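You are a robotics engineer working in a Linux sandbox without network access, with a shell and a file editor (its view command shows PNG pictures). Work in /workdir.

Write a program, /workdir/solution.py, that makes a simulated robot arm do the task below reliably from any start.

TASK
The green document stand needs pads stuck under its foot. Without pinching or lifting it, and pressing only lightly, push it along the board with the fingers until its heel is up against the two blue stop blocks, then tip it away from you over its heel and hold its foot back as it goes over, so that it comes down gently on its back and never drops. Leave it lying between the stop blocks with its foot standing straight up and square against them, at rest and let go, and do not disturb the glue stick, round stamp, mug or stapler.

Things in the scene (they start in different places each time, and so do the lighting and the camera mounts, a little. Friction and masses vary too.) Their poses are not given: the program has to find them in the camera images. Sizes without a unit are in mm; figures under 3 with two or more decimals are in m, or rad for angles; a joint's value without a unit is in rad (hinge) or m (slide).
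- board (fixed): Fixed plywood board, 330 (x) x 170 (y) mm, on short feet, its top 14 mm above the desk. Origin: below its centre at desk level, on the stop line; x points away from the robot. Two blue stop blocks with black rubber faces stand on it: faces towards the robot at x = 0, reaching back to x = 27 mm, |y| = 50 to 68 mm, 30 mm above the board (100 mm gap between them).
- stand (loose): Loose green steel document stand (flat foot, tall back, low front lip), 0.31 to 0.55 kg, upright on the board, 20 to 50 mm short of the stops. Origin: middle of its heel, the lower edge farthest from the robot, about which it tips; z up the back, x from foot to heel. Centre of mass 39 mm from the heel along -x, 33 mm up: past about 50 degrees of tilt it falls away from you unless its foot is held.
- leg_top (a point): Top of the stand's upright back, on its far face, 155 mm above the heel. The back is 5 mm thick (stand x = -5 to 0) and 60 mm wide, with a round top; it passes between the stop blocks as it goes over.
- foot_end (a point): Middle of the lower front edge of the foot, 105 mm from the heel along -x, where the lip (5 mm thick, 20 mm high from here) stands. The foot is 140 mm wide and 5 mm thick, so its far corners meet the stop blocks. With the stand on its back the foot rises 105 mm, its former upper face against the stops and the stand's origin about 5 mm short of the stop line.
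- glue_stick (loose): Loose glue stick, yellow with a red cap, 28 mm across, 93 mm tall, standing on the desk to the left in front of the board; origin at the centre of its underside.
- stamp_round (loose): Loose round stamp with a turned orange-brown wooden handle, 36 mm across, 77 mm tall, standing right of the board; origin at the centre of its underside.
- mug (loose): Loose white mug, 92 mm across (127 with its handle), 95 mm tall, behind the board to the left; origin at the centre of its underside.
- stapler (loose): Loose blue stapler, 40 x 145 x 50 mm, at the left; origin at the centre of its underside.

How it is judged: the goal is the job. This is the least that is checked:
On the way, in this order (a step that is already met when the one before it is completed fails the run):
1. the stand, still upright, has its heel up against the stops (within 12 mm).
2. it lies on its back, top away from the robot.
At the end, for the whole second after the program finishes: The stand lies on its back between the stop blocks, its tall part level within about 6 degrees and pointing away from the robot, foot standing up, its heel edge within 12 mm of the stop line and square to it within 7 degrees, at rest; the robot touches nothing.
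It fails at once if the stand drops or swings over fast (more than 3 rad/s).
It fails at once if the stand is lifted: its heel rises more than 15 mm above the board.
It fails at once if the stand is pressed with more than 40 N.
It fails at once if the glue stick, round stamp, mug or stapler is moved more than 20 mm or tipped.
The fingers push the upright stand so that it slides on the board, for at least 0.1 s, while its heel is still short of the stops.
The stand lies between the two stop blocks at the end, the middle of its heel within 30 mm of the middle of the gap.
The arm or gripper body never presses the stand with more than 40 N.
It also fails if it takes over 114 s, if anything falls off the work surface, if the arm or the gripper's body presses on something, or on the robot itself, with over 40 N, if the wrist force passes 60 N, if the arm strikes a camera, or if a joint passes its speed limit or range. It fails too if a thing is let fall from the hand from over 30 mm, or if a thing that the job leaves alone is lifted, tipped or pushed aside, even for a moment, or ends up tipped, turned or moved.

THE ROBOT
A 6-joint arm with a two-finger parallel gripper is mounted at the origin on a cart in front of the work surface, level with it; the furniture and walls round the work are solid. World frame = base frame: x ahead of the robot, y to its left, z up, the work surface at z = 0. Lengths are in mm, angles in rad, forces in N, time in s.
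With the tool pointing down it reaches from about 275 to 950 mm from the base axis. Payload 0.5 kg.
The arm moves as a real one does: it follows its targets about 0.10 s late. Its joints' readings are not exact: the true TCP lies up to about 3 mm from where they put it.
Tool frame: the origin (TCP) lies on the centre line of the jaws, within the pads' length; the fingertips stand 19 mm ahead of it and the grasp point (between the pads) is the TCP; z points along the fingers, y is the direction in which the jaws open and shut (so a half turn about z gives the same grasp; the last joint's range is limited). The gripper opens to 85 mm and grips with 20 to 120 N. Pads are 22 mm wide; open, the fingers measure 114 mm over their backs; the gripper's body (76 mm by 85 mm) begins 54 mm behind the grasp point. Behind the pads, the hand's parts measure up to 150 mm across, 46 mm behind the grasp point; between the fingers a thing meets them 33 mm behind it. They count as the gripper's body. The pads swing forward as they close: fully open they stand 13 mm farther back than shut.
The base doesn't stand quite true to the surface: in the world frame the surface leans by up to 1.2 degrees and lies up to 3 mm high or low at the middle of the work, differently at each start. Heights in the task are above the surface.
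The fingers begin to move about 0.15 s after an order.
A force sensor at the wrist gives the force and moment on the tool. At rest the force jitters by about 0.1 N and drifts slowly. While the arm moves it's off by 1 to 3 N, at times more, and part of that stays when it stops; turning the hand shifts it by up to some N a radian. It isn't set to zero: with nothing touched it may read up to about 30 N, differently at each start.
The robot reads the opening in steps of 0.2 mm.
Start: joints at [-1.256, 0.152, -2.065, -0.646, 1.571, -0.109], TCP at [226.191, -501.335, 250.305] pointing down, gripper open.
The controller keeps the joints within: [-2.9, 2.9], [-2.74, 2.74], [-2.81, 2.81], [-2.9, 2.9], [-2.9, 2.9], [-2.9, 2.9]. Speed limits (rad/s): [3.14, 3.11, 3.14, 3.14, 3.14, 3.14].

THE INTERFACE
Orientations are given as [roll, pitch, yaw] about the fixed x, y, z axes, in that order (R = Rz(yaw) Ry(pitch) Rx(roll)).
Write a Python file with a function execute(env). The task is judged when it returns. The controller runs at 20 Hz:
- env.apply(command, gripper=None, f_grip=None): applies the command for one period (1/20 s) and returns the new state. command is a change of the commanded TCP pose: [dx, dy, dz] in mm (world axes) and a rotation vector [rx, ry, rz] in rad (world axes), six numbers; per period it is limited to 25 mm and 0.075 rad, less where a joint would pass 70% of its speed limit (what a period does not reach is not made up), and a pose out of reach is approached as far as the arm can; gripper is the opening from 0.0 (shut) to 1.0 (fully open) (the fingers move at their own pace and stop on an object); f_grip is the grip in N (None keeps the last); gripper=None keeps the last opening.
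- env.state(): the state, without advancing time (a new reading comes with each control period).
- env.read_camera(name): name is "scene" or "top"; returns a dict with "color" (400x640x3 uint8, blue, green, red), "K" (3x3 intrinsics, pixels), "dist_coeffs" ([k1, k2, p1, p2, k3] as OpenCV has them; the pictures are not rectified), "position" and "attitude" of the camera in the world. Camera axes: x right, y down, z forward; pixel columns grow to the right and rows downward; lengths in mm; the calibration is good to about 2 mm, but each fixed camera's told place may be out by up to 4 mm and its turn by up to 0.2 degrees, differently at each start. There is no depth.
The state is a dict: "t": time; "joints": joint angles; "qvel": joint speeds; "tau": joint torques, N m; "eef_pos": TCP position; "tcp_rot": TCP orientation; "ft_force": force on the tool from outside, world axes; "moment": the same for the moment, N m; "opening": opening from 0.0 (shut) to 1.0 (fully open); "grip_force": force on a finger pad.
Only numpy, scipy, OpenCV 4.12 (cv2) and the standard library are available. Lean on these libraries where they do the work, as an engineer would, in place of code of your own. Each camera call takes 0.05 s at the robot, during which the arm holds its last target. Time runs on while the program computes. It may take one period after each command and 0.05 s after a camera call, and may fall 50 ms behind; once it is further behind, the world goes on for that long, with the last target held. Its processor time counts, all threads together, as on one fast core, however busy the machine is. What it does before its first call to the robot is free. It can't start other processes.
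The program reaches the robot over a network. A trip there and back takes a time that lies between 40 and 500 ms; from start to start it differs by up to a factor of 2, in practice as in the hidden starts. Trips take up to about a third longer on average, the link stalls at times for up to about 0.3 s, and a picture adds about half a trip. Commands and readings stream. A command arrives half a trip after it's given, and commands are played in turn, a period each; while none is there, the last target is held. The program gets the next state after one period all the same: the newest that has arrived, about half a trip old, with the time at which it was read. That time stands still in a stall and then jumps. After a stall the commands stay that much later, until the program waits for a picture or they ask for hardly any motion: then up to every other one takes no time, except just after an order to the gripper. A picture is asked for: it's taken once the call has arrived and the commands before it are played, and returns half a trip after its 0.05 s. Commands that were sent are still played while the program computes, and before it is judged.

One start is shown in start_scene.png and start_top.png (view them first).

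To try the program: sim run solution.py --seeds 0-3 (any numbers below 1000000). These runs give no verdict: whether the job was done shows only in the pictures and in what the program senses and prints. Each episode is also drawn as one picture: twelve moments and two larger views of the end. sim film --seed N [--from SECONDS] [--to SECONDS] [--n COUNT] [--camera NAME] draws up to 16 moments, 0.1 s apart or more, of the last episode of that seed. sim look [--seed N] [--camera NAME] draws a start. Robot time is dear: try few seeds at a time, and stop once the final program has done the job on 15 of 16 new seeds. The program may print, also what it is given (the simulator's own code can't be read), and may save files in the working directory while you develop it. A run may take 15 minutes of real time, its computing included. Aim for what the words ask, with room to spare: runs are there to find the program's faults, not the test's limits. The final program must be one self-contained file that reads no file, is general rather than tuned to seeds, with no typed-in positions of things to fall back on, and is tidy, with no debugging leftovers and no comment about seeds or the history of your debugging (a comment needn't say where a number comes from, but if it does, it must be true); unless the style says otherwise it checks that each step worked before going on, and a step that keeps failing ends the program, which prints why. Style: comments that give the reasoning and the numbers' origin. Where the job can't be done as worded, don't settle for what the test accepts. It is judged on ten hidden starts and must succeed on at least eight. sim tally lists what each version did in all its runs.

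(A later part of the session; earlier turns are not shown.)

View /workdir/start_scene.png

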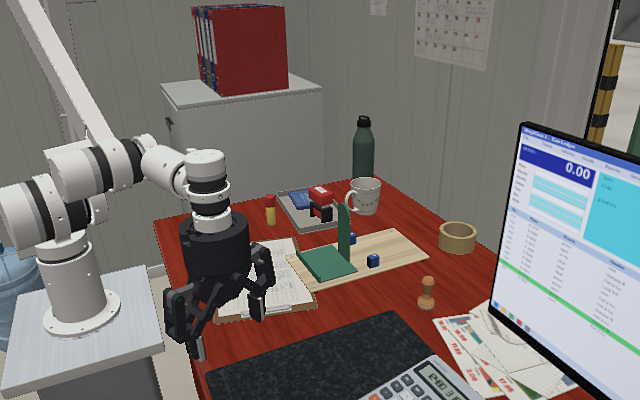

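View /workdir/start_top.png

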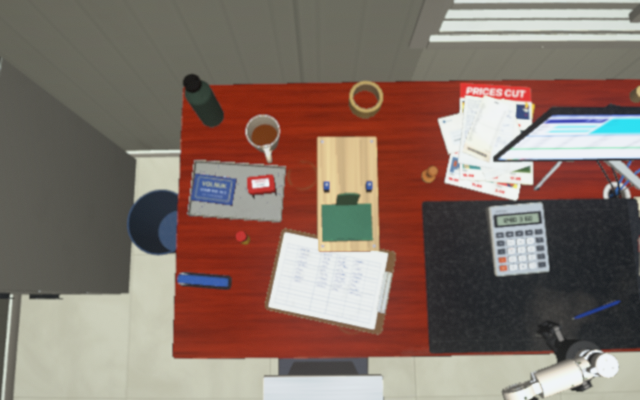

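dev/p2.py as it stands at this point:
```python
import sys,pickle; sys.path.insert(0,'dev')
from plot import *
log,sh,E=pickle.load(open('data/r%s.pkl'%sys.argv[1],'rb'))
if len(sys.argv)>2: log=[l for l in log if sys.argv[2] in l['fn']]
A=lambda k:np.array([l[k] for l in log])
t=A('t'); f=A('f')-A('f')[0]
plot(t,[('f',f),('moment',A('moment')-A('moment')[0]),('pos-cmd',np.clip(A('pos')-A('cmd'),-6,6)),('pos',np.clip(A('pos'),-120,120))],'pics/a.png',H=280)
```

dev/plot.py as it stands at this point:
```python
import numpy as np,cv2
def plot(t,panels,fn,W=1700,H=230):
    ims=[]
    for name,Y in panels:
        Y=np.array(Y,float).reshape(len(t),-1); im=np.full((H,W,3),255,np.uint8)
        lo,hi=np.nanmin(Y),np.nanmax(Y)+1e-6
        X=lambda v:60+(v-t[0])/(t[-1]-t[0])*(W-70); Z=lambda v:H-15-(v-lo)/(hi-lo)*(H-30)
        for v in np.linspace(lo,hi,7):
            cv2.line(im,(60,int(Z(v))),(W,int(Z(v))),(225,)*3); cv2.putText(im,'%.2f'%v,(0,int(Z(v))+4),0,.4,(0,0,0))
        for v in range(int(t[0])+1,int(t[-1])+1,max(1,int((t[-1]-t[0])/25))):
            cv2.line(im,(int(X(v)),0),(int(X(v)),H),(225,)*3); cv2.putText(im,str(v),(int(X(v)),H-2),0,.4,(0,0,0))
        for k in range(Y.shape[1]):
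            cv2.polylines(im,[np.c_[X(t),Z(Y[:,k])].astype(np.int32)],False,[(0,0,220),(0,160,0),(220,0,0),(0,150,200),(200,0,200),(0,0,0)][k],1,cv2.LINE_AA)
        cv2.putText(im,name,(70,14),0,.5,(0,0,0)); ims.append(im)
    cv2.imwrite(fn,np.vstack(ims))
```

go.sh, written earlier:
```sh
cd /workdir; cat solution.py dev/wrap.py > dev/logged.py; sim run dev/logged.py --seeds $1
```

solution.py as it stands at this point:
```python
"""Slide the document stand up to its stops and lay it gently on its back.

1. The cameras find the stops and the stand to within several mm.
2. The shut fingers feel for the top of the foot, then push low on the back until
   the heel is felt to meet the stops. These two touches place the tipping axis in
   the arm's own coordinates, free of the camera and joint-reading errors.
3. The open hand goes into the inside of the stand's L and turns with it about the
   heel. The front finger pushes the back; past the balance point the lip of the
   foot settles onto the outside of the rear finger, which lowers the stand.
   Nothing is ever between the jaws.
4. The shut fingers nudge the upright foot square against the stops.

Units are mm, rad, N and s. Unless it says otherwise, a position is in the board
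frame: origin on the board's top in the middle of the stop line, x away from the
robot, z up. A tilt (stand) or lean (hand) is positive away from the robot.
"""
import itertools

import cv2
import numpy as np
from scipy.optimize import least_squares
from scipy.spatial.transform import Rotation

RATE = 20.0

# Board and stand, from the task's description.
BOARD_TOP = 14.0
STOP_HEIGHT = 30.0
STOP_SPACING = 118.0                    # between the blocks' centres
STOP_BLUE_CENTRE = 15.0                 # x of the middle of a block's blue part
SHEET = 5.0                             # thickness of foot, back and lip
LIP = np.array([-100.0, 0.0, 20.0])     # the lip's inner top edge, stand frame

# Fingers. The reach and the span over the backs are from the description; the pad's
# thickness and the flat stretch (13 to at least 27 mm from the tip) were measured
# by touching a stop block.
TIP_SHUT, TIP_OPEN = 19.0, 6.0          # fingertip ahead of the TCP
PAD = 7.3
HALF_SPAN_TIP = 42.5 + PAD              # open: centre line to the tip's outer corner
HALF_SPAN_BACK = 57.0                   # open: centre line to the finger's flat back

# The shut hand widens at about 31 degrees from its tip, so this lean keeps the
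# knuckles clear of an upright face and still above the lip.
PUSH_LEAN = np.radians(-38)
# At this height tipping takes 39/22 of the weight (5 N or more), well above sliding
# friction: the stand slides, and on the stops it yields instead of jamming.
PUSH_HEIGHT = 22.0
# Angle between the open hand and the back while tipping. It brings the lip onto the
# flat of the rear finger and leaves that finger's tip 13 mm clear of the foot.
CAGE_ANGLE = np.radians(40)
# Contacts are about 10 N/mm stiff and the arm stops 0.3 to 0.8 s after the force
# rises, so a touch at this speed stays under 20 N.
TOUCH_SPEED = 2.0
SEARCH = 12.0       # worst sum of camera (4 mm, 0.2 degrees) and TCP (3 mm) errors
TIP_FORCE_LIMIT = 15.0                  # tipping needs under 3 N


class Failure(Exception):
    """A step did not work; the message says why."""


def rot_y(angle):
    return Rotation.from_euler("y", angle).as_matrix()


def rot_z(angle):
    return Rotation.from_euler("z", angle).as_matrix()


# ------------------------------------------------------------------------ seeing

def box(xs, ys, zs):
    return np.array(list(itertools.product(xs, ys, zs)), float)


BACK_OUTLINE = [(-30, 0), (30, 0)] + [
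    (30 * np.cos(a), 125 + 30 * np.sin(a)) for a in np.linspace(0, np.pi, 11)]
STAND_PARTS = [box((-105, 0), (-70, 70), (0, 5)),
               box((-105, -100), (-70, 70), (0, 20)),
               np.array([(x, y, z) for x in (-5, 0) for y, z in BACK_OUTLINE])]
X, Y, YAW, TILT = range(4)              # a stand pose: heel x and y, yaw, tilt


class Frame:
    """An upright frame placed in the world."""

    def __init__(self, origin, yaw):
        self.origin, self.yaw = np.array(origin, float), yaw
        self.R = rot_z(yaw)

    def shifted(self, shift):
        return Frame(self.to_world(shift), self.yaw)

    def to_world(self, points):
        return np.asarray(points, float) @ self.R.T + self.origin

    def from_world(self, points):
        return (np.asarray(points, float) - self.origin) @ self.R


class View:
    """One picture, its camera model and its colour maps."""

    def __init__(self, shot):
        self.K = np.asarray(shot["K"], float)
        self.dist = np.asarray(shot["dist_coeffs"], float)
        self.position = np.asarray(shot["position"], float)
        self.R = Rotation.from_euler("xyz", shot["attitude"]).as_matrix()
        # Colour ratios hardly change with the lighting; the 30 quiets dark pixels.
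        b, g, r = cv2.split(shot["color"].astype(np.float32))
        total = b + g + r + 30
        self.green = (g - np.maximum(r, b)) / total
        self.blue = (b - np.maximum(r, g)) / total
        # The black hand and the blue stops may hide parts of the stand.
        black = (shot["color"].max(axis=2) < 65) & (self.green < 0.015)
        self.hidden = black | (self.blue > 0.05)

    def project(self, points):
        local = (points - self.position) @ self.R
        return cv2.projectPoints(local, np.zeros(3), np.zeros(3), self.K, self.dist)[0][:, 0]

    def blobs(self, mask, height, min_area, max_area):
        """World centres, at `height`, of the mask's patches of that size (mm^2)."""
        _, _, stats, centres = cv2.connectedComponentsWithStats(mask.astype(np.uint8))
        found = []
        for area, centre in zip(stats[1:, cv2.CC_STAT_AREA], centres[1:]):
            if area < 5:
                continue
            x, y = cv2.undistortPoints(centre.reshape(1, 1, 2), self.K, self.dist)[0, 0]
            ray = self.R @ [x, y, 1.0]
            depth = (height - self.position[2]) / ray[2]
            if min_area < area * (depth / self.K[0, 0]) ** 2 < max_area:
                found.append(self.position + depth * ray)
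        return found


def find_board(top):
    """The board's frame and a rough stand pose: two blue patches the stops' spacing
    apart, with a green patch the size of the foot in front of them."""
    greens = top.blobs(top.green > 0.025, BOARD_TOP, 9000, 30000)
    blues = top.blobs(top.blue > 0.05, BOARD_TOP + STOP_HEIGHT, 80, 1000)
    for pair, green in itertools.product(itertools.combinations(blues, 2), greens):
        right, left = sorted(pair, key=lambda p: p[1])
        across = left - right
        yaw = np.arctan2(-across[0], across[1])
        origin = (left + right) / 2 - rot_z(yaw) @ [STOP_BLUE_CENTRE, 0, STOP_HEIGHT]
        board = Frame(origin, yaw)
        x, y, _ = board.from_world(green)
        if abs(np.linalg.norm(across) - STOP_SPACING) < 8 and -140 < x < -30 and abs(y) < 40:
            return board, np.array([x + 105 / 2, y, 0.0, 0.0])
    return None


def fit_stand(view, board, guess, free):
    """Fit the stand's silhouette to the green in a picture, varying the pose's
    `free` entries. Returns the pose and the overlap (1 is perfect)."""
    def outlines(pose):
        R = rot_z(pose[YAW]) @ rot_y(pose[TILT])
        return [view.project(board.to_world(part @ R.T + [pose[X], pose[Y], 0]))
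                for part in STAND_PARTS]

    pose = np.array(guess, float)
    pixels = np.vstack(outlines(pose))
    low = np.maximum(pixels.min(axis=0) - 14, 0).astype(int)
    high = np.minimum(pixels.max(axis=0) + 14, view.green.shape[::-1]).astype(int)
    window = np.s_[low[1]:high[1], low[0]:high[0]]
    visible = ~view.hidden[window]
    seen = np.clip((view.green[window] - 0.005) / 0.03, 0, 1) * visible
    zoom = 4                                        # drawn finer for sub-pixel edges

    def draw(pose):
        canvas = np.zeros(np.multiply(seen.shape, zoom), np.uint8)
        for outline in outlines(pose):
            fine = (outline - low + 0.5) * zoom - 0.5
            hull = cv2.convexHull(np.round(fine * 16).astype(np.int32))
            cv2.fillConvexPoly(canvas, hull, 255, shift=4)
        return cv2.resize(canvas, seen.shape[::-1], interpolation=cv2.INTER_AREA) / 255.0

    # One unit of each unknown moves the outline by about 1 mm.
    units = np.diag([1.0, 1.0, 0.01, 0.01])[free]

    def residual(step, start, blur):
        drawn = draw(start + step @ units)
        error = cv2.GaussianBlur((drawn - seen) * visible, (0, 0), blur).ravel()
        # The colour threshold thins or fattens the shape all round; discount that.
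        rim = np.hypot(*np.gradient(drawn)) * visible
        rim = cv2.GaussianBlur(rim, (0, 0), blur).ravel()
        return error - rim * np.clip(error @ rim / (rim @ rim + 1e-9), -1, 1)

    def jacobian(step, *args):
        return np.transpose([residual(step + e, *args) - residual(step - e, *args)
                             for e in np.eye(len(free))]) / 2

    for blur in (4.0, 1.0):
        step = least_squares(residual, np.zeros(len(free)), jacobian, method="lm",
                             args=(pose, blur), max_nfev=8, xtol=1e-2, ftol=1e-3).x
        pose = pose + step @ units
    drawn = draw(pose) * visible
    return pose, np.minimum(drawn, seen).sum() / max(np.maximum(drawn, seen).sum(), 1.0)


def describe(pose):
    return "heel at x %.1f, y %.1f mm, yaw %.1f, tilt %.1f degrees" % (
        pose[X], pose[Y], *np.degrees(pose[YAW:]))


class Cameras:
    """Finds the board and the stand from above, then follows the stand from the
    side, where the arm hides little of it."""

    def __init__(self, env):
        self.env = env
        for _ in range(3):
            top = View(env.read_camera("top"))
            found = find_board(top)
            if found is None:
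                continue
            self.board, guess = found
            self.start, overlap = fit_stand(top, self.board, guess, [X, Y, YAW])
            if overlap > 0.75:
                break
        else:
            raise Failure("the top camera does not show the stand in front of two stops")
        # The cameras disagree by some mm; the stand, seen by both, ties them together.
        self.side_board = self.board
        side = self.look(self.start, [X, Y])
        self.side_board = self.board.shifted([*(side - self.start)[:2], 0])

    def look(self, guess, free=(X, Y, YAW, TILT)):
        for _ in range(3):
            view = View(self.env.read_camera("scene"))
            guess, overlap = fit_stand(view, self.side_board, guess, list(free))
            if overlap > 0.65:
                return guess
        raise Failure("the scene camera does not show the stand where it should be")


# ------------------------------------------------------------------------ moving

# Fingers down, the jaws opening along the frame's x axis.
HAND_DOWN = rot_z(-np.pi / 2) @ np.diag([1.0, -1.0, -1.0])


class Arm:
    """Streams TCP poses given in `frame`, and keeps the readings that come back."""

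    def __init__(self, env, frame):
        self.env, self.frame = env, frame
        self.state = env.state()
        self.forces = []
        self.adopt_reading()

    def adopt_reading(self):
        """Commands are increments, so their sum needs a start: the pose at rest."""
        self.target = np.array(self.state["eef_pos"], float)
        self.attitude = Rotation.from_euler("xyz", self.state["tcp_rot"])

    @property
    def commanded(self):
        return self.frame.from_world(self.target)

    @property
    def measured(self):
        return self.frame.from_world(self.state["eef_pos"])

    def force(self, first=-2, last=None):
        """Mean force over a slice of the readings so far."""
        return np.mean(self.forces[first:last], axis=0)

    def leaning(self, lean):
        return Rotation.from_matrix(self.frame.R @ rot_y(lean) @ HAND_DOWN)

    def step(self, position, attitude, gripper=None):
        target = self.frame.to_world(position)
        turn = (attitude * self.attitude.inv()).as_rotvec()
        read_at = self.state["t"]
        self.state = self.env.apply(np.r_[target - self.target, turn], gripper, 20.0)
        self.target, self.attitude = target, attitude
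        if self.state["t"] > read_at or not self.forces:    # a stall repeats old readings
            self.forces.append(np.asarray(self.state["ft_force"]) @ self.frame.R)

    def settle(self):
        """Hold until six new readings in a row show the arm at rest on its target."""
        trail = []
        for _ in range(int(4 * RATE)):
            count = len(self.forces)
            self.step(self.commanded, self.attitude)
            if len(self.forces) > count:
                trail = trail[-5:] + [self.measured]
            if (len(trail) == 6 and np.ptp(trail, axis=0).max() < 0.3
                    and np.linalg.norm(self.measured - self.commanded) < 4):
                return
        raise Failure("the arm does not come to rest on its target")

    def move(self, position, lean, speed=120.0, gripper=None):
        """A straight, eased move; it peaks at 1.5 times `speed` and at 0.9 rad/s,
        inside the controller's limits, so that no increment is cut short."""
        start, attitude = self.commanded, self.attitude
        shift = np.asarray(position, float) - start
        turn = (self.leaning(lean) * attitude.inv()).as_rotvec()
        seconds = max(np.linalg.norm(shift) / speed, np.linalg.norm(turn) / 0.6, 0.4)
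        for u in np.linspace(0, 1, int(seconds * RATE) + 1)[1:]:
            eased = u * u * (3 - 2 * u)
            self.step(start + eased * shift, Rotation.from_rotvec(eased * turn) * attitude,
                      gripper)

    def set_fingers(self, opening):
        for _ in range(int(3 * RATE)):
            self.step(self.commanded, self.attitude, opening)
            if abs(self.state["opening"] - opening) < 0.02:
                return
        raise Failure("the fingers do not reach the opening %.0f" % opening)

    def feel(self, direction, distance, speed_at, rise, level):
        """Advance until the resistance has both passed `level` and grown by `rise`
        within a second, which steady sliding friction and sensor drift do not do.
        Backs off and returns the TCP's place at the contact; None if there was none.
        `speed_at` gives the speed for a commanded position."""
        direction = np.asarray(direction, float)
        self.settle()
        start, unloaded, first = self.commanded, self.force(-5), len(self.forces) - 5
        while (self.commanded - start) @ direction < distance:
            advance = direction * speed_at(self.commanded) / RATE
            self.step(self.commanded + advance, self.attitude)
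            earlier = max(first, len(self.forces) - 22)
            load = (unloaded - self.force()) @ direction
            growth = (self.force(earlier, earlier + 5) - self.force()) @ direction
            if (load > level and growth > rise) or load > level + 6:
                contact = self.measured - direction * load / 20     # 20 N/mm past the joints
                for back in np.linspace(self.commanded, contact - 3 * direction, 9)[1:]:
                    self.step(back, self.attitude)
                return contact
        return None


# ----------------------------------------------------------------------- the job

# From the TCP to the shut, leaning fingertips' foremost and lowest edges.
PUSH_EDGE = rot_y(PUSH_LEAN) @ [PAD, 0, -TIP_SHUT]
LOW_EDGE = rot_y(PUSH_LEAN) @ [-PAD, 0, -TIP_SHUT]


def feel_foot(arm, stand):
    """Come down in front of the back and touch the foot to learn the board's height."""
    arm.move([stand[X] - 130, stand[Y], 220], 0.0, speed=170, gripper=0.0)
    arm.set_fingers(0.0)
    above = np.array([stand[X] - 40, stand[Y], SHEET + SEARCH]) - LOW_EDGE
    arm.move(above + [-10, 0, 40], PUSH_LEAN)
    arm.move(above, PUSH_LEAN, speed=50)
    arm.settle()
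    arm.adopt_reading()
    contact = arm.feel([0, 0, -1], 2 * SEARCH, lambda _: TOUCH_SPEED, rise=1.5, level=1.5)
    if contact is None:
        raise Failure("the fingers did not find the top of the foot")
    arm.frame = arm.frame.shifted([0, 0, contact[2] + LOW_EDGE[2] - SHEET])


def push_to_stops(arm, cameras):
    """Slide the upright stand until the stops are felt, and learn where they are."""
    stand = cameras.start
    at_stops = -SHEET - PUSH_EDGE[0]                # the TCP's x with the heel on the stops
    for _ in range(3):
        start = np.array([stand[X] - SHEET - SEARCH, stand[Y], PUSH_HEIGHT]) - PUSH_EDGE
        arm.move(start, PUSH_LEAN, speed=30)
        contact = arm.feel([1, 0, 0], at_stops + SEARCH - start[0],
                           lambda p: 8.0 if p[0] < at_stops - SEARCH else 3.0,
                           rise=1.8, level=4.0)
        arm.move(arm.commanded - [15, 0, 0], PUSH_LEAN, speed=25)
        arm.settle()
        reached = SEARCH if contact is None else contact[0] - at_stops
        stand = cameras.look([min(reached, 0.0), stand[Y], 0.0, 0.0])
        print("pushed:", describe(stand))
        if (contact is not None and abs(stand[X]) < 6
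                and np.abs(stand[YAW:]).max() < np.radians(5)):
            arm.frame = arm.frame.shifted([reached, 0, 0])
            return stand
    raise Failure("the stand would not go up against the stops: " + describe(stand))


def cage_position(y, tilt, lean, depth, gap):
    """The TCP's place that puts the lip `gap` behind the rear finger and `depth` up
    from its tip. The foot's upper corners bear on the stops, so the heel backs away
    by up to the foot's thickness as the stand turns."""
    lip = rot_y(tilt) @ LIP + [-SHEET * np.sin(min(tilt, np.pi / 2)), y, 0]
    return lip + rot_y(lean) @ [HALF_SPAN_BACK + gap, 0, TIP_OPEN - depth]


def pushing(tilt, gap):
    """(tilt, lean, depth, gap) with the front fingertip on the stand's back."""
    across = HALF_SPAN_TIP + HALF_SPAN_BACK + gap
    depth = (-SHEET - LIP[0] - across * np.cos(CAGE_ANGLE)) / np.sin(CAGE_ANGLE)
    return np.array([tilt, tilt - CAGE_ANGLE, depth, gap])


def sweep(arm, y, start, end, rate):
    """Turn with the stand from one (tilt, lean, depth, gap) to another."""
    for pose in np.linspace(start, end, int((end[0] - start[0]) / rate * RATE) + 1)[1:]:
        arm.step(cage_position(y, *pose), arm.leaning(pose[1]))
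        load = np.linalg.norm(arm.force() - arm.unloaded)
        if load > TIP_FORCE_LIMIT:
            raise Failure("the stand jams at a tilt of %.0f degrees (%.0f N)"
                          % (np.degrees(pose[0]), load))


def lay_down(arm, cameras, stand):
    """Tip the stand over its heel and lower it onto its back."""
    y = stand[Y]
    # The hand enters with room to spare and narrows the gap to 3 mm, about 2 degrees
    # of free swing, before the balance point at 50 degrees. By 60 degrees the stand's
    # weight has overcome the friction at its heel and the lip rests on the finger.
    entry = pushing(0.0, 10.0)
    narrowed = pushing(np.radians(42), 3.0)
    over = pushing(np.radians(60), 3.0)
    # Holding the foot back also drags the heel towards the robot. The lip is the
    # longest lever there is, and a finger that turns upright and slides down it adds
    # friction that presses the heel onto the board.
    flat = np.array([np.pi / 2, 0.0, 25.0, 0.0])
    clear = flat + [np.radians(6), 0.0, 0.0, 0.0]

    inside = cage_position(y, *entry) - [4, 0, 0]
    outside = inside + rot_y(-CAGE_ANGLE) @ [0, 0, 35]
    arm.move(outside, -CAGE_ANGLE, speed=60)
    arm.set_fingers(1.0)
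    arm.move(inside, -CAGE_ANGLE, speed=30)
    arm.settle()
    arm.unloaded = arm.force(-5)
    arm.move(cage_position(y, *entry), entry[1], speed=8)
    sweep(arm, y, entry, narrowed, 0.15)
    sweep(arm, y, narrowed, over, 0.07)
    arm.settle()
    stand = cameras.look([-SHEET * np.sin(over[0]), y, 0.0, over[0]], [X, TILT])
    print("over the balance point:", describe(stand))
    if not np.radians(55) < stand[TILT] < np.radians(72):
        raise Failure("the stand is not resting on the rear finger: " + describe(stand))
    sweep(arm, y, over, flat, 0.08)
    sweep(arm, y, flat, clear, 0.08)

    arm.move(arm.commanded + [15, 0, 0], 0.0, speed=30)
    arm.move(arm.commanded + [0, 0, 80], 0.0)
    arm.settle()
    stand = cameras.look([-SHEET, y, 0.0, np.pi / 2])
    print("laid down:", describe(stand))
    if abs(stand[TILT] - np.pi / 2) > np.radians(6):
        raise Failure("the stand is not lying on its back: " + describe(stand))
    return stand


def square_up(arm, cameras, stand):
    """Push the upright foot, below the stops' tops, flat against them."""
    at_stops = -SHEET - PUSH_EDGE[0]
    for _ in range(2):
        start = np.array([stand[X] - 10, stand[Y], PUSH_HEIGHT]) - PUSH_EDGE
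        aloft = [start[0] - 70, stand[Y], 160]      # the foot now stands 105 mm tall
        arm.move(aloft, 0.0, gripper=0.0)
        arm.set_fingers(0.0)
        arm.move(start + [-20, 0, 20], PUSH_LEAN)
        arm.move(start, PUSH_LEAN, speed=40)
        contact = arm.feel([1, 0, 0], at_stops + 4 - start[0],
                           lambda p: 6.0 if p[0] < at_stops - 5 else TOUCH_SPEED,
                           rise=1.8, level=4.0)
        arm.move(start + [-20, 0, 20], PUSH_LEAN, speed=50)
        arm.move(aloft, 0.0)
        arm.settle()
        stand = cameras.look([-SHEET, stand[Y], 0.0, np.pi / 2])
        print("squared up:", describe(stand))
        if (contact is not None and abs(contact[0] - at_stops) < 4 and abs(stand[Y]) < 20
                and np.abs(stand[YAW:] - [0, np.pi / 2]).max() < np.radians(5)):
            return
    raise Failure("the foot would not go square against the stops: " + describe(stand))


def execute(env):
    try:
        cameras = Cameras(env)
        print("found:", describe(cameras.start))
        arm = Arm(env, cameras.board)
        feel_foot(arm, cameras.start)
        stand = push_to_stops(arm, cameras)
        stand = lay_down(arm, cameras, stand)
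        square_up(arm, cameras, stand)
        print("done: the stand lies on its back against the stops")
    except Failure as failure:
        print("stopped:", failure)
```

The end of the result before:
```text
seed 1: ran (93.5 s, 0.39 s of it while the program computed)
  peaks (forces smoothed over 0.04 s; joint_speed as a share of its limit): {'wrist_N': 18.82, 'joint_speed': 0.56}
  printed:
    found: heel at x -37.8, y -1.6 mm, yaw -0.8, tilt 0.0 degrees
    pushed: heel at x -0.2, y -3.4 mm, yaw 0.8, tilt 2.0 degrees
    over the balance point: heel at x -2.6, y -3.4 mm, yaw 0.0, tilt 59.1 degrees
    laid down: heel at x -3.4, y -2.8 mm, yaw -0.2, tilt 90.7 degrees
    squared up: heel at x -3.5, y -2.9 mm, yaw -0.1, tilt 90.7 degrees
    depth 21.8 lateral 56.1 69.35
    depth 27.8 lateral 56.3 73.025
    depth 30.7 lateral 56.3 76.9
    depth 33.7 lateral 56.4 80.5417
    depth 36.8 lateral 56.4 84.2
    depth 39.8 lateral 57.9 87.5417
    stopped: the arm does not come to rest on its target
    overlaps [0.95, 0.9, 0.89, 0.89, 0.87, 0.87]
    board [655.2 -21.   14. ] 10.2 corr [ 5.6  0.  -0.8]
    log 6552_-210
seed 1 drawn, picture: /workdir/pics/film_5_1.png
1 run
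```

```bash
cd /workdir; python3 dev/p2.py 6552_-210 sweep; python3 - <<'E'
import pickle,numpy as np,sys,cv2
sys.path.insert(0,'dev')
from plot import *
np.set_printoptions(precision=2,suppress=True)
log,sh,E=pickle.load(open('/workdir/data/r6552_-210.pkl','rb'))
for fn in('push_to_stops',):
    L=[l for l in log if fn in l['fn'] and 'feel' in l['fn']]
    f0=np.mean([l['f'] for l in L[:10]],0)
    for i in range(0,len(L)-7,12): print(fn,round(L[i]['t'],1),L[i]['pos'],np.mean([l['f'] for l in L[i:i+8]],0)-f0)
L=[l for l in log if l['t']>80]
A=lambda k:np.array([l[k] for l in L])
plot(A('t'),[('f',A('f')-A('f')[0]),('pos-cmd',A('pos')-A('cmd')),('open',A('opening'))],'pics/b.png')
for l in L[-130:-40:5]: print(round(l['t'],2),l['cmd'],l['pos'],l['f']-L[0]['f'])
cv2.imwrite('pics/a.png',np.vstack([cv2.imread('pics/a.png')[:840],cv2.imread('pics/b.png')]))
E
```

View /workdir/pics/a.png

View /workdir/pics/film_5_1.png

```text
push_to_stops 15.0 [-82.23  -1.54  26.42] [-0.02 -0.01 -0.01]
push_to_stops 15.5 [-72.16  -1.48  32.81] [-0.03  0.16 -0.08]
push_to_stops 16.2 [-69.59  -1.76  32.87] [-0.18  0.1   0.14]
push_to_stops 16.8 [-64.96  -1.68  32.96] [-0.13  0.1   0.17]
push_to_stops 17.4 [-59.98  -1.71  33.11] [-0.59  0.19  0.19]
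push_to_stops 18.0 [-55.37  -1.76  33.2 ] [-1.1   0.13 -0.63]
push_to_stops 18.6 [-50.32  -1.75  33.16] [-2.02 -0.03  1.72]
push_to_stops 19.2 [-45.58  -1.72  32.97] [-2.32 -0.2   2.85]
push_to_stops 19.8 [-40.88  -1.66  32.75] [-2.5  -0.08  2.83]
push_to_stops 20.4 [-36.11  -1.66  32.69] [-2.17 -0.05  2.43]
push_to_stops 21.0 [-33.11  -1.65  32.67] [-2.09 -0.05  1.99]
push_to_stops 21.6 [-31.27  -1.64  32.67] [-1.87  0.03  1.73]
push_to_stops 22.2 [-29.53  -1.67  32.68] [-1.72  0.02  1.21]
push_to_stops 22.8 [-27.73  -1.65  32.67] [-1.55  0.28  0.88]
push_to_stops 23.4 [-25.87  -1.66  32.69] [-1.53  0.25  0.45]
push_to_stops 24.0 [-24.09  -1.66  32.68] [-1.35  0.19  0.12]
push_to_stops 24.6 [-22.3   -1.64  32.7 ] [-1.23  0.24 -0.33]
push_to_stops 25.2 [-20.49  -1.65  32.71] [-1.11  0.16 -0.5 ]
push_to_stops 25.8 [-18.67  -1.65  32.7 ] [-1.07  0.19 -0.8 ]
push_to_stops 26.4 [-16.94  -1.7   32.67] [-4.5  -0.    0.43]
85.5 [-67.93  -2.81  71.  ] [-67.81  -2.79  71.23] [0.31 0.02 0.05]
85.76 [-66.93  -2.81  71.  ] [-67.84  -2.81  71.25] [ 0.16  0.03 -0.03]
85.99 [-65.93  -2.81  71.  ] [-67.84  -2.82  71.26] [0.33 0.05 0.06]
86.24 [-64.93  -2.81  71.  ] [-67.83  -2.82  71.27] [ 0.16 -0.12 -0.12]
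86.5 [-63.93  -2.81  71.  ] [-65.29  -3.72  72.99] [0.07 0.15 0.06]
86.75 [-62.93  -2.81  71.  ] [-64.46  -4.    71.82] [-0.   -0.31 -0.09]
87.0 [-61.93  -2.81  71.  ] [-63.38  -3.57  71.38] [ 0.11 -0.46 -0.08]
87.24 [-62.48  -2.91  71.05] [-62.72  -3.23  71.16] [-4.62 -1.47  2.54]
87.49 [-65.36  -3.16  71.19] [-62.54  -3.27  71.02] [-9.83 -1.12  6.29]
87.76 [-67.68  -3.01  69.11] [-62.6   -3.24  70.99] [-8.33 -1.78  6.97]
88.0 [-69.43  -2.81  67.  ] [-62.92  -3.12  70.9 ] [-0.53 -3.2   3.52]
88.25 [-69.43  -2.81  67.  ] [-65.36  -2.24  69.6 ] [ 1.6  -3.33  7.19]
88.5 [-69.43  -2.81  67.  ] [-65.42  -2.23  69.58] [ 1.59 -3.52  7.19]
88.74 [-69.43  -2.81  67.  ] [-65.42  -2.23  69.59] [ 1.65 -3.52  7.12]
88.99 [-69.43  -2.81  67.  ] [-65.43  -2.23  69.58] [ 1.65 -3.5   7.01]
89.26 [-69.43  -2.81  67.  ] [-65.43  -2.23  69.58] [ 1.68 -3.58  7.1 ]
89.5 [-69.43  -2.81  67.  ] [-65.43  -2.22  69.57] [ 1.68 -3.5   6.97]
89.76 [-69.43  -2.81  67.  ] [-65.42  -2.23  69.59] [ 1.59 -3.57  7.03]
```

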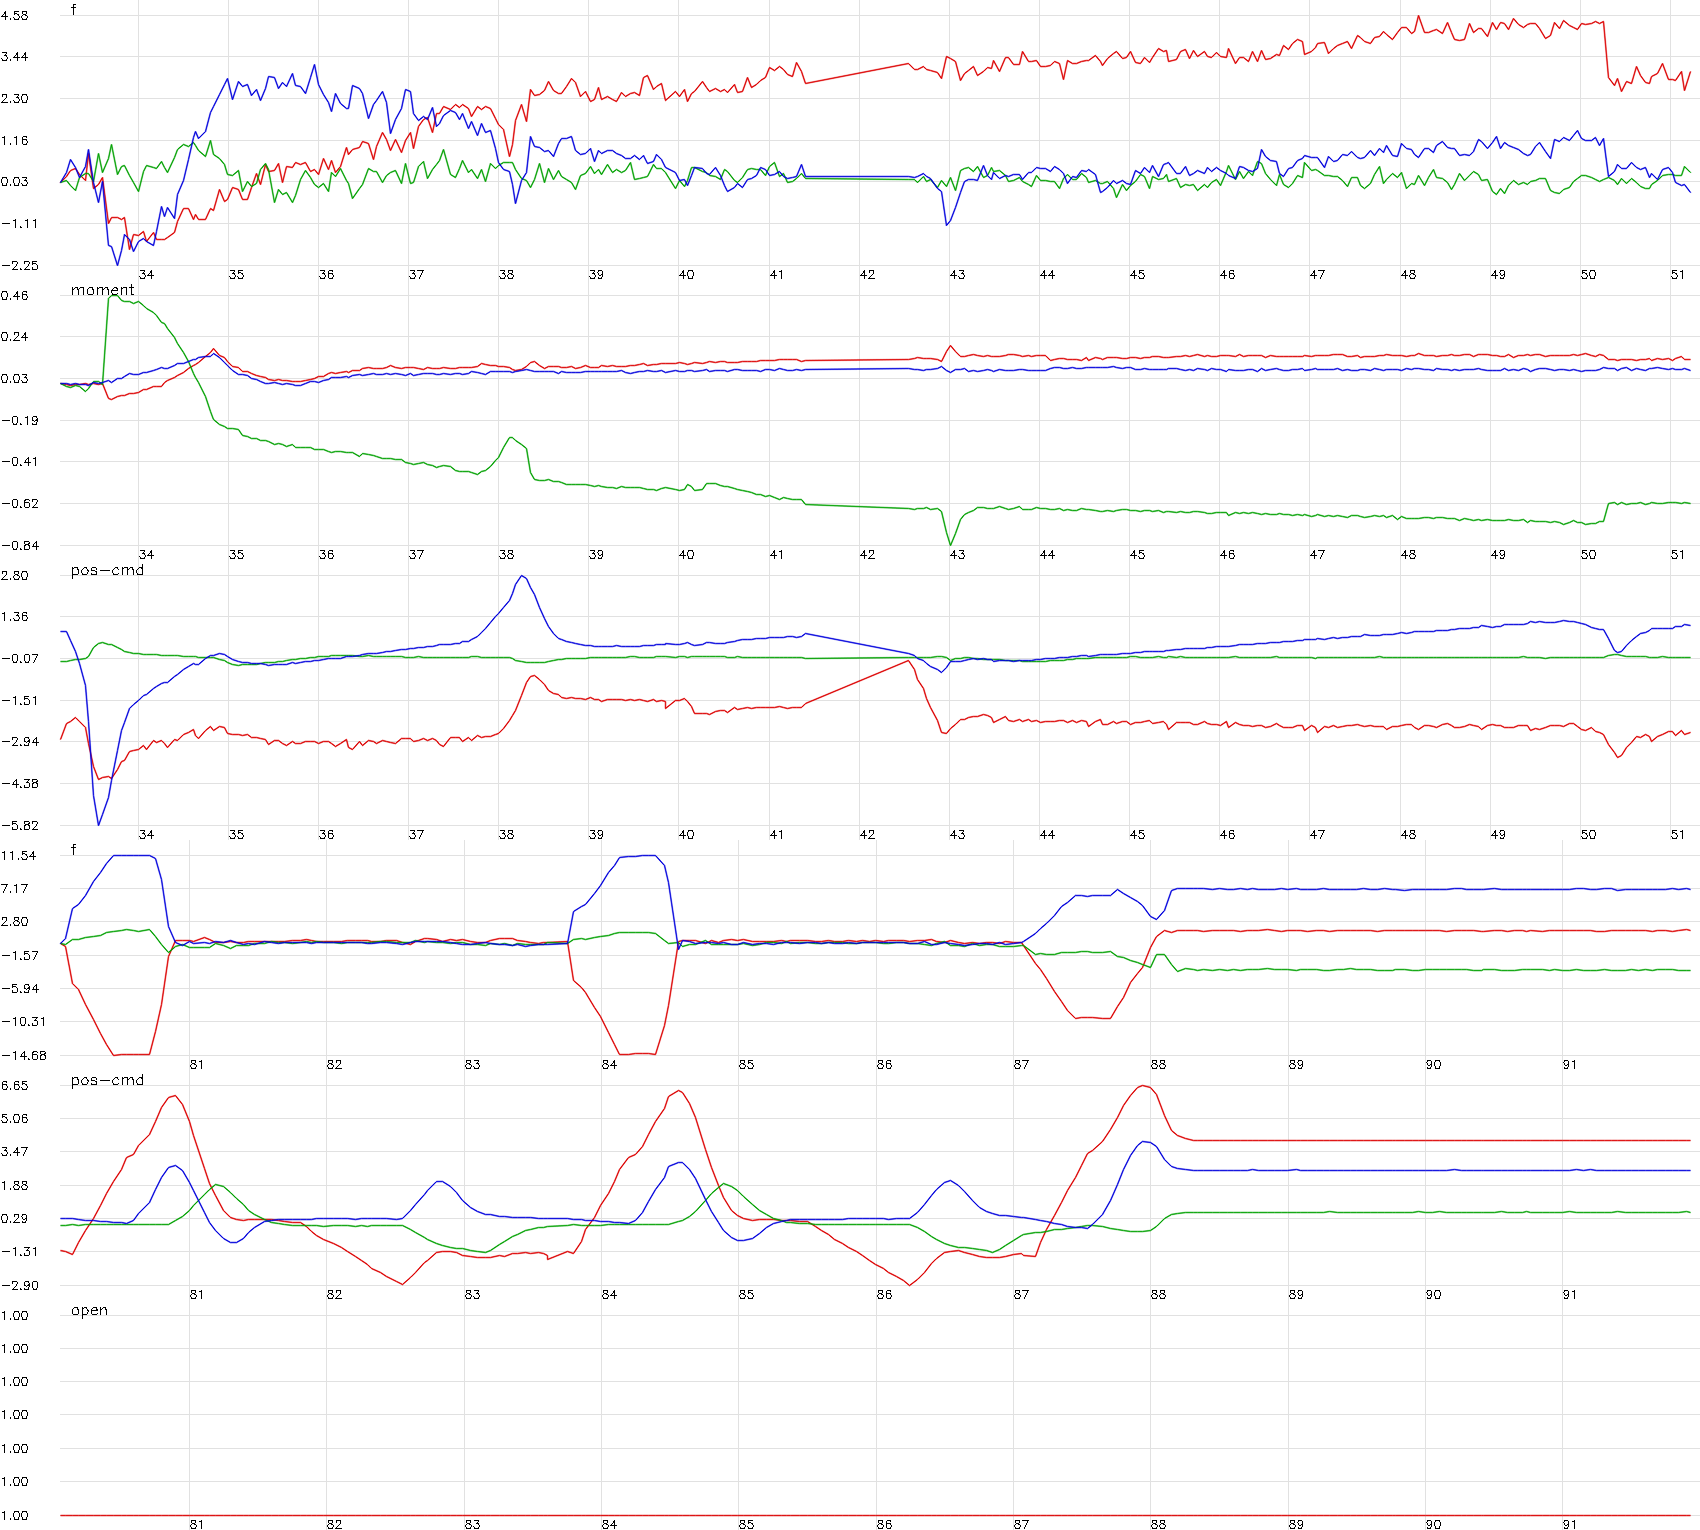

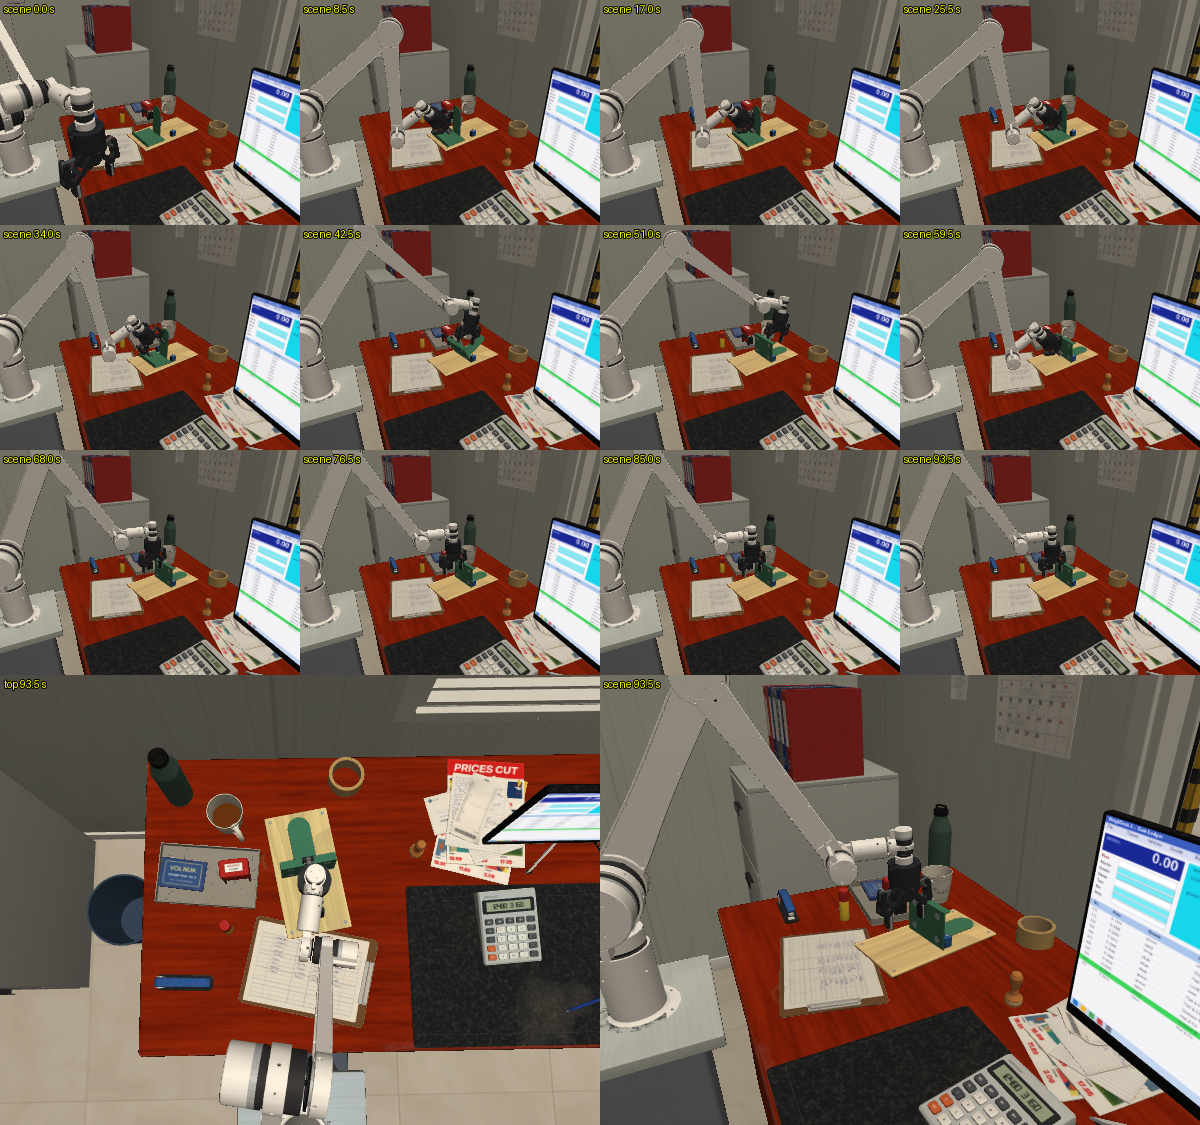

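```bash
cd /workdir; python3 - <<'E'
import pickle,numpy as np,itertools
np.set_printoptions(precision=2,suppress=True)
for n in('6654_-1069','6552_-210'):
    log,sh,E=pickle.load(open('/workdir/data/r%s.pkl'%n,'rb'))
    for k,g in itertools.groupby(log,lambda l:tuple(l['fn'][:3])):
        g=list(g)
        if g[0]['t']>66: break
        print(k[:2],'%.1f-%.1f'%(g[0]['t'],g[-1]['t']),np.abs([l['qvel'] for l in g]).max(0), 'q3min %.2f'%min(l['joints'][2] for l in g), g[-1]['pos']-g[-1]['cmd'] if k[0]=='settle' else '')
E
```

```text
('move', 'feel_foot') 0.8-3.8 [0.54 0.16 0.2  0.04 0.   0.81] q3min -2.27 
('set_fingers', 'feel_foot') 3.8-3.8 [0.16 0.09 0.09 0.   0.   0.25] q3min -2.18 
('move', 'feel_foot') 3.9-5.9 [0.13 0.94 0.3  1.75 0.04 0.21] q3min -2.30 
('settle', 'feel_foot') 6.0-6.5 [0.   0.2  0.11 0.09 0.   0.  ] q3min -2.20 [-0.04 -0.17  0.02]
('settle', 'feel') 6.5-6.8 [0. 0. 0. 0. 0. 0.] q3min -2.18 [-0.01 -0.01 -0.02]
('feel', 'feel_foot') 6.8-13.4 [0.   0.02 0.01 0.01 0.01 0.  ] q3min -2.18 
('move', 'push_to_stops') 13.5-13.8 [0.   0.05 0.   0.08 0.   0.  ] q3min -2.17 
('settle', 'feel') 13.9-14.7 [0.01 0.06 0.09 0.12 0.   0.01] q3min -2.17 [0.03 0.   0.29]
('feel', 'push_to_stops') 14.7-22.8 [0.   0.01 0.02 0.02 0.01 0.01] q3min -2.15 
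('move', 'push_to_stops') 22.8-23.4 [0.   0.   0.09 0.07 0.   0.  ] q3min -2.07 
('settle', 'push_to_stops') 23.4-24.7 [0.01 0.02 0.11 0.09 0.   0.  ] q3min -2.11 [0.17 0.06 0.31]
('move', 'lay_down') 25.3-26.3 [0.01 0.2  0.18 0.04 0.01 0.01] q3min -2.21 
('set_fingers', 'lay_down') 26.3-27.2 [0.01 0.15 0.13 0.02 0.01 0.01] q3min -2.24 
('move', 'lay_down') 27.3-28.4 [0.   0.11 0.11 0.01 0.01 0.02] q3min -2.24 
('settle', 'lay_down') 28.4-29.2 [0.01 0.08 0.08 0.   0.01 0.  ] q3min -2.17 [0.15 0.06 0.48]
('move', 'lay_down') 29.2-29.6 [0.   0.01 0.03 0.   0.   0.  ] q3min -2.16 
('sweep', 'lay_down') 29.7-38.9 [0.01 0.13 0.12 0.3  0.01 0.01] q3min -2.15 
('settle', 'lay_down') 38.9-39.6 [0.   0.03 0.07 0.12 0.   0.  ] q3min -1.56 [0.19 0.07 0.19]
('sweep', 'lay_down') 40.1-47.9 [0.   0.02 0.05 0.07 0.01 0.  ] q3min -1.60 
('move', 'lay_down') 47.9-49.0 [0.   0.26 0.15 0.26 0.   0.01] q3min -1.57 
('settle', 'lay_down') 49.1-49.8 [0.01 0.31 0.08 0.32 0.   0.  ] q3min -1.50 [0.38 0.05 1.01]
('move', 'square_up') 50.3-52.2 [0.01 0.32 0.54 0.22 0.   0.01] q3min -2.08 
('set_fingers', 'square_up') 52.2-52.2 [0.01 0.21 0.31 0.1  0.   0.01] q3min -2.10 
('move', 'square_up') 52.3-54.0 [0.02 0.96 0.3  1.89 0.05 0.01] q3min -2.29 
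('settle', 'feel') 54.1-54.7 [0.   0.15 0.15 0.04 0.01 0.01] q3min -2.20 [ 0.09 -1.    0.16]
('feel', 'square_up') 54.7-64.1 [0.01 0.01 0.02 0.02 0.01 0.  ] q3min -2.17 
('move', 'square_up') 64.1-66.4 [0.02 0.98 0.24 1.9  0.05 0.01] q3min -2.29 
('move', 'feel_foot') 0.8-3.8 [0.56 0.19 0.22 0.04 0.   0.65] q3min -2.32 
('set_fingers', 'feel_foot') 3.9-3.9 [0.17 0.11 0.11 0.01 0.   0.21] q3min -2.24 
('move', 'feel_foot') 3.9-6.0 [0.15 0.99 0.3  1.75 0.31 0.18] q3min -2.37 
('settle', 'feel_foot') 6.0-6.8 [0.02 0.21 0.11 0.1  0.02 0.01] q3min -2.28 [-0.06 -0.07  0.  ]
('settle', 'feel') 6.8-7.0 [0. 0. 0. 0. 0. 0.] q3min -2.26 [-0.    0.01 -0.01]
('feel', 'feel_foot') 7.1-14.5 [0.   0.01 0.01 0.01 0.01 0.  ] q3min -2.26 
('move', 'push_to_stops') 14.6-14.9 [0.02 0.05 0.   0.07 0.   0.01] q3min -2.25 
('settle', 'feel') 15.0-15.5 [0.04 0.07 0.09 0.12 0.02 0.03] q3min -2.25 [0.08 0.14 0.33]
('feel', 'push_to_stops') 15.5-27.0 [0.01 0.01 0.02 0.02 0.01 0.01] q3min -2.23 
('move', 'push_to_stops') 27.0-27.5 [0.01 0.   0.09 0.07 0.04 0.02] q3min -2.10 
('settle', 'push_to_stops') 27.6-28.4 [0.04 0.02 0.12 0.08 0.02 0.03] q3min -2.14 [ 0.2  -0.06  0.25]
('move', 'lay_down') 28.9-29.9 [0.05 0.2  0.18 0.03 0.05 0.03] q3min -2.24 
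('set_fingers', 'lay_down') 30.0-30.9 [0.04 0.16 0.13 0.   0.04 0.02] q3min -2.27 
('move', 'lay_down') 30.9-32.1 [0.04 0.11 0.11 0.02 0.03 0.02] q3min -2.27 
('settle', 'lay_down') 32.1-32.6 [0.02 0.08 0.08 0.01 0.01 0.02] q3min -2.20 [ 0.05 -0.02  0.22]
('move', 'lay_down') 32.7-33.1 [0.01 0.   0.03 0.   0.02 0.01] q3min -2.19 
('sweep', 'lay_down') 33.1-41.4 [0.03 0.14 0.12 0.27 0.07 0.02] q3min -2.19 
('settle', 'lay_down') 41.5-42.1 [0.01 0.03 0.07 0.12 0.02 0.01] q3min -1.67 [ 0.2  -0.05  0.23]
('sweep', 'lay_down') 42.5-51.2 [0.01 0.02 0.03 0.02 0.01 0.02] q3min -1.64 
('move', 'lay_down') 51.3-52.4 [0.03 0.32 0.46 1.14 0.2  0.06] q3min -1.58 
('settle', 'lay_down') 52.4-53.0 [0.   0.3  0.07 0.33 0.   0.  ] q3min -1.58 [-0.14  0.03  0.86]
('move', 'square_up') 53.5-55.0 [0.09 0.34 0.52 0.19 0.01 0.08] q3min -2.04 
('set_fingers', 'square_up') 55.1-55.1 [0.07 0.22 0.29 0.08 0.   0.06] q3min -2.05 
('move', 'square_up') 55.1-56.9 [0.07 0.88 0.29 1.77 0.34 0.09] q3min -2.23 
('settle', 'feel') 56.9-57.5 [0.05 0.14 0.15 0.03 0.02 0.03] q3min -2.14 [ 0.02 -0.04  0.16]
('feel', 'square_up') 57.5-61.5 [0.01 0.01 0.02 0.02 0.   0.01] q3min -2.12 
('move', 'square_up') 61.5-63.2 [0.07 0.88 0.29 1.77 0.34 0.08] q3min -2.23 
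('settle', 'square_up') 63.2-64.3 [0.06 0.42 0.29 1.35 0.25 0.03] q3min -2.17 [ 0.15 -0.03  0.99]
('move', 'execute') 64.8-66.2 [0.03 0.24 0.1  0.17 0.   0.02] q3min -2.10
```

```bash
cd /workdir; python3 - <<'E'
s=open('solution.py').read()
def rep(a,b):
    global s
    assert s.count(a)==1,a
    s=s.replace(a,b)
rep("flat stretch (13 to at least 27 mm from the tip) were measured\n# by touching a stop block.","flat stretch of the back (13 to 38 mm from the tip) were measured\n# by touching fixed edges.")
rep("leaves that finger's tip 13 mm clear of the foot.\nCAGE_ANGLE = np.radians(40)","leaves that finger's tip 6 mm clear of the foot.\nCAGE_ANGLE = np.radians(43)")
rep("TIP_FORCE_LIMIT = 15.0                  # tipping needs under 3 N","""# Tipping and lowering take up to 6 N, and turning the hand shifts the reading by some N.
JAM_FORCE = 20.0""")
rep('''        self.forces = []
        self.adopt_reading()

    def adopt_reading(self):
        """Commands are increments, so their sum needs a start: the pose at rest."""
''','''        self.forces, self.unloaded = [], None
        self.adopt_reading()
        self.settle()
        self.adopt_reading()

    def adopt_reading(self):
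        """Commands are increments, so their sum needs a start: the pose at rest."""
''')
rep('''    def move(self, position''','''    def tare(self):
        self.settle()
        self.unloaded = self.force(-5)

    def move(self, position''')
rep('''it peaks at 1.5 times `speed` and at 0.9 rad/s,
        inside the controller's limits, so that no increment is cut short."""''','''it peaks at 1.5 times `speed` and at 0.5 rad/s,
        well inside the controller's limits, so that no increment is cut short."""''')
rep("np.linalg.norm(turn) / 0.6","np.linalg.norm(turn) * 3")
rep('''        self.settle()
        start, unloaded, first = self.commanded, self.force(-5), len(self.forces) - 5''','''        self.tare()
        start, first = self.commanded, len(self.forces) - 5''')
rep("load = (unloaded - self","load = (self.unloaded - self")
rep('''    arm.settle()
    arm.adopt_reading()
''','')
a=s.index("def sweep("); b=s.index("def square_up")
s=s[:a]+'''def sweep(arm, y, poses, rate):
    """Follow the stand through (tilt, lean, depth, gap) poses, tilting it at `rate`
    or slower where the hand would otherwise turn faster than 0.15 rad/s."""
    for start, end in zip(poses, poses[1:]):
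        seconds = max((end[0] - start[0]) / rate, abs(end[1] - start[1]) / 0.15)
        for pose in np.linspace(start, end, int(seconds * RATE) + 1)[1:]:
            arm.step(cage_position(y, *pose), arm.leaning(pose[1]))
            load = np.linalg.norm(arm.force() - arm.unloaded)
            if load > JAM_FORCE:
                raise Failure("the stand jams at a tilt of %.0f degrees (%.0f N)"
                              % (np.degrees(pose[0]), load))


def tip_over(arm, cameras, y):
    """Tilt the stand past its balance point, onto the rear finger. Returns the
    (tilt, lean, depth, gap) reached."""
    # The hand enters with room to spare, since the joints stick for up to 5 mm when
    # they reverse. Before the balance point at 50 degrees the gap narrows to 3 mm,
    # so the stand swings freely through only about 2 degrees.
    entry, held = pushing(0, 10.0), pushing(42, 3.0)
    inside = cage_position(y, *entry) - [4, 0, 0]
    arm.move(inside + rot_y(-CAGE_ANGLE) @ [0, 0, 35], -CAGE_ANGLE, speed=60)
    arm.set_fingers(1.0)
    arm.move(inside, -CAGE_ANGLE, speed=30)
    arm.tare()
    arm.move(cage_position(y, *entry), -CAGE_ANGLE, speed=8)
    sweep(arm, y, [entry, held], 0.15)
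    for tilt in (55, 58, 61):
        previous, held = held, pushing(tilt, 3.0)
        sweep(arm, y, [previous, held], 0.07)
        arm.settle()
        stand = cameras.look([-SHEET * np.sin(held[0]), y, 0.0, held[0]], [X, TILT])
        print("tipped:", describe(stand))
        if np.radians(54) < stand[TILT] < np.radians(70):
            return held
    raise Failure("the stand does not come to rest on the rear finger: " + describe(stand))


def lower(arm, cameras, y, held):
    """Let the stand down onto its back with the lip resting on the rear finger."""
    # Holding the foot back drags the heel towards the robot with up to a third of the
    # weight, about all that the board's friction can bear. So, while the load is
    # still small, the hand leans back; then the finger slides down past the lip, on
    # a path along which the joints keep their direction. Lean and finger friction
    # both press the heel onto the board.
    poses = [held,
             holding(np.degrees(held[0]) + 5, 0, 25.0),
             holding(np.degrees(held[0]) + 8, -20, 18.0),
             holding(90, -20, 28.0),
             holding(97, -20, 28.0)]                # runs on, to leave the lip for sure
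    sweep(arm, y, poses, 0.08)
    arm.move(arm.commanded + [15, 0, 10], poses[-1][1], speed=30)
    arm.move(arm.commanded + [0, 0, 70], 0.0)
    arm.settle()
    stand = cameras.look([-SHEET, y, 0.0, np.pi / 2])
    print("laid down:", describe(stand))
    if abs(stand[TILT] - np.pi / 2) > np.radians(6):
        raise Failure("the stand is not lying on its back: " + describe(stand))
    return stand


'''+s[b:]
a=s.index("def pushing("); b=s.index("def sweep(")
s=s[:a]+'''def pushing(tilt_degrees, gap):
    """(tilt, lean, depth, gap) with the front fingertip on the stand's back."""
    tilt = np.radians(tilt_degrees)
    across = HALF_SPAN_TIP + HALF_SPAN_BACK + gap
    depth = (-SHEET - LIP[0] - across * np.cos(CAGE_ANGLE)) / np.sin(CAGE_ANGLE)
    return np.array([tilt, tilt - CAGE_ANGLE, depth, gap])


def holding(tilt_degrees, lean_degrees, depth):
    """(tilt, lean, depth, gap) with the lip on the rear finger."""
    return np.array([np.radians(tilt_degrees), np.radians(lean_degrees), depth, 0.0])


'''+s[b:]
rep('''        stand = push_to_stops(arm, cameras)
        stand = lay_down(arm, cameras, stand)
''','''        push_to_stops(arm, cameras)
        y = cameras.start[Y]            # the push is straight, and the top view gives y best
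        held = tip_over(arm, cameras, y)
        stand = lower(arm, cameras, y, held)
''')
rep('''[reached, 0, 0])
            return stand''','''[reached, 0, 0])
            return''')
rep('''abs(stand[X]) < 6
                and np.abs(stand[YAW:]).max() < np.radians(5)''','''stand[X] > -7
                and np.abs(stand[YAW:]).max() < np.radians(7)''')
open('solution.py','w').write(s)
E
bash dev/go.sh 0,2,3
```

```text
seed 0: ran (67.13 s, 0.43 s of it while the program computed)
  peaks (forces smoothed over 0.04 s; joint_speed as a share of its limit): {'wrist_N': 11.21, 'joint_speed': 0.37}
  printed:
    found: heel at x -23.8, y 4.6 mm, yaw 2.2, tilt 0.0 degrees
    pushed: heel at x 2.2, y 2.6 mm, yaw 0.1, tilt 0.8 degrees
    tipped: heel at x -0.6, y 4.6 mm, yaw 0.0, tilt 58.4 degrees
    laid down: heel at x -0.8, y 5.2 mm, yaw -0.7, tilt 90.1 degrees
    squared up: heel at x -0.9, y 4.4 mm, yaw -0.3, tilt 90.0 degrees
    done: the stand lies on its back against the stops
    overlaps [0.91, 0.93, 0.9, 0.9, 0.88, 0.88]
    board [ 665.4 -107.    14. ] -11.7 corr [0.4 0.  0.8]
    log 6654_-1069
seed 2: ran (70.55 s, 0.38 s of it while the program computed)
  peaks (forces smoothed over 0.04 s; joint_speed as a share of its limit): {'wrist_N': 12.8, 'joint_speed': 0.39}
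  printed:
    found: heel at x -29.5, y 2.1 mm, yaw -3.7, tilt 0.0 degrees
    pushed: heel at x 3.6, y 1.8 mm, yaw 0.2, tilt 0.1 degrees
    tipped: heel at x 0.4, y 2.1 mm, yaw 0.0, tilt 57.6 degrees
    laid down: heel at x -1.0, y 2.4 mm, yaw 0.3, tilt 89.5 degrees
    squared up: heel at x -0.9, y 2.5 mm, yaw 0.3, tilt 89.5 degrees
    done: the stand lies on its back against the stops
    overlaps [0.9, 0.91, 0.88, 0.89, 0.87, 0.87]
    board [ 650.2 -102.4   14. ] -10.1 corr [ 0.7 -0.  -2.7]
    log 6501_-1023
seed 3: ran (73.33 s, 0.42 s of it while the program computed)
  peaks (forces smoothed over 0.04 s; joint_speed as a share of its limit): {'wrist_N': 10.38, 'joint_speed': 0.38}
  printed:
    found: heel at x -44.2, y -1.8 mm, yaw -3.1, tilt 0.0 degrees
    pushed: heel at x 5.3, y 1.0 mm, yaw 0.1, tilt -1.3 degrees
    tipped: heel at x 0.1, y -1.8 mm, yaw 0.0, tilt 57.6 degrees
    laid down: heel at x -0.2, y 0.2 mm, yaw -0.2, tilt 88.4 degrees
    squared up: heel at x -0.1, y 0.3 mm, yaw -0.1, tilt 88.5 degrees
    done: the stand lies on its back against the stops
    overlaps [0.91, 0.9, 0.88, 0.87, 0.88, 0.87]
    board [ 639. -114.   14.] 1.8 corr [ 4.4 -0.  -4.5]
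    log 6390_-1139
seed 0 drawn, picture: /workdir/pics/film_8_0.png
seed 2 drawn, picture: /workdir/pics/film_8_2.png
seed 3 drawn, picture: /workdir/pics/film_8_3.png
3 run
```

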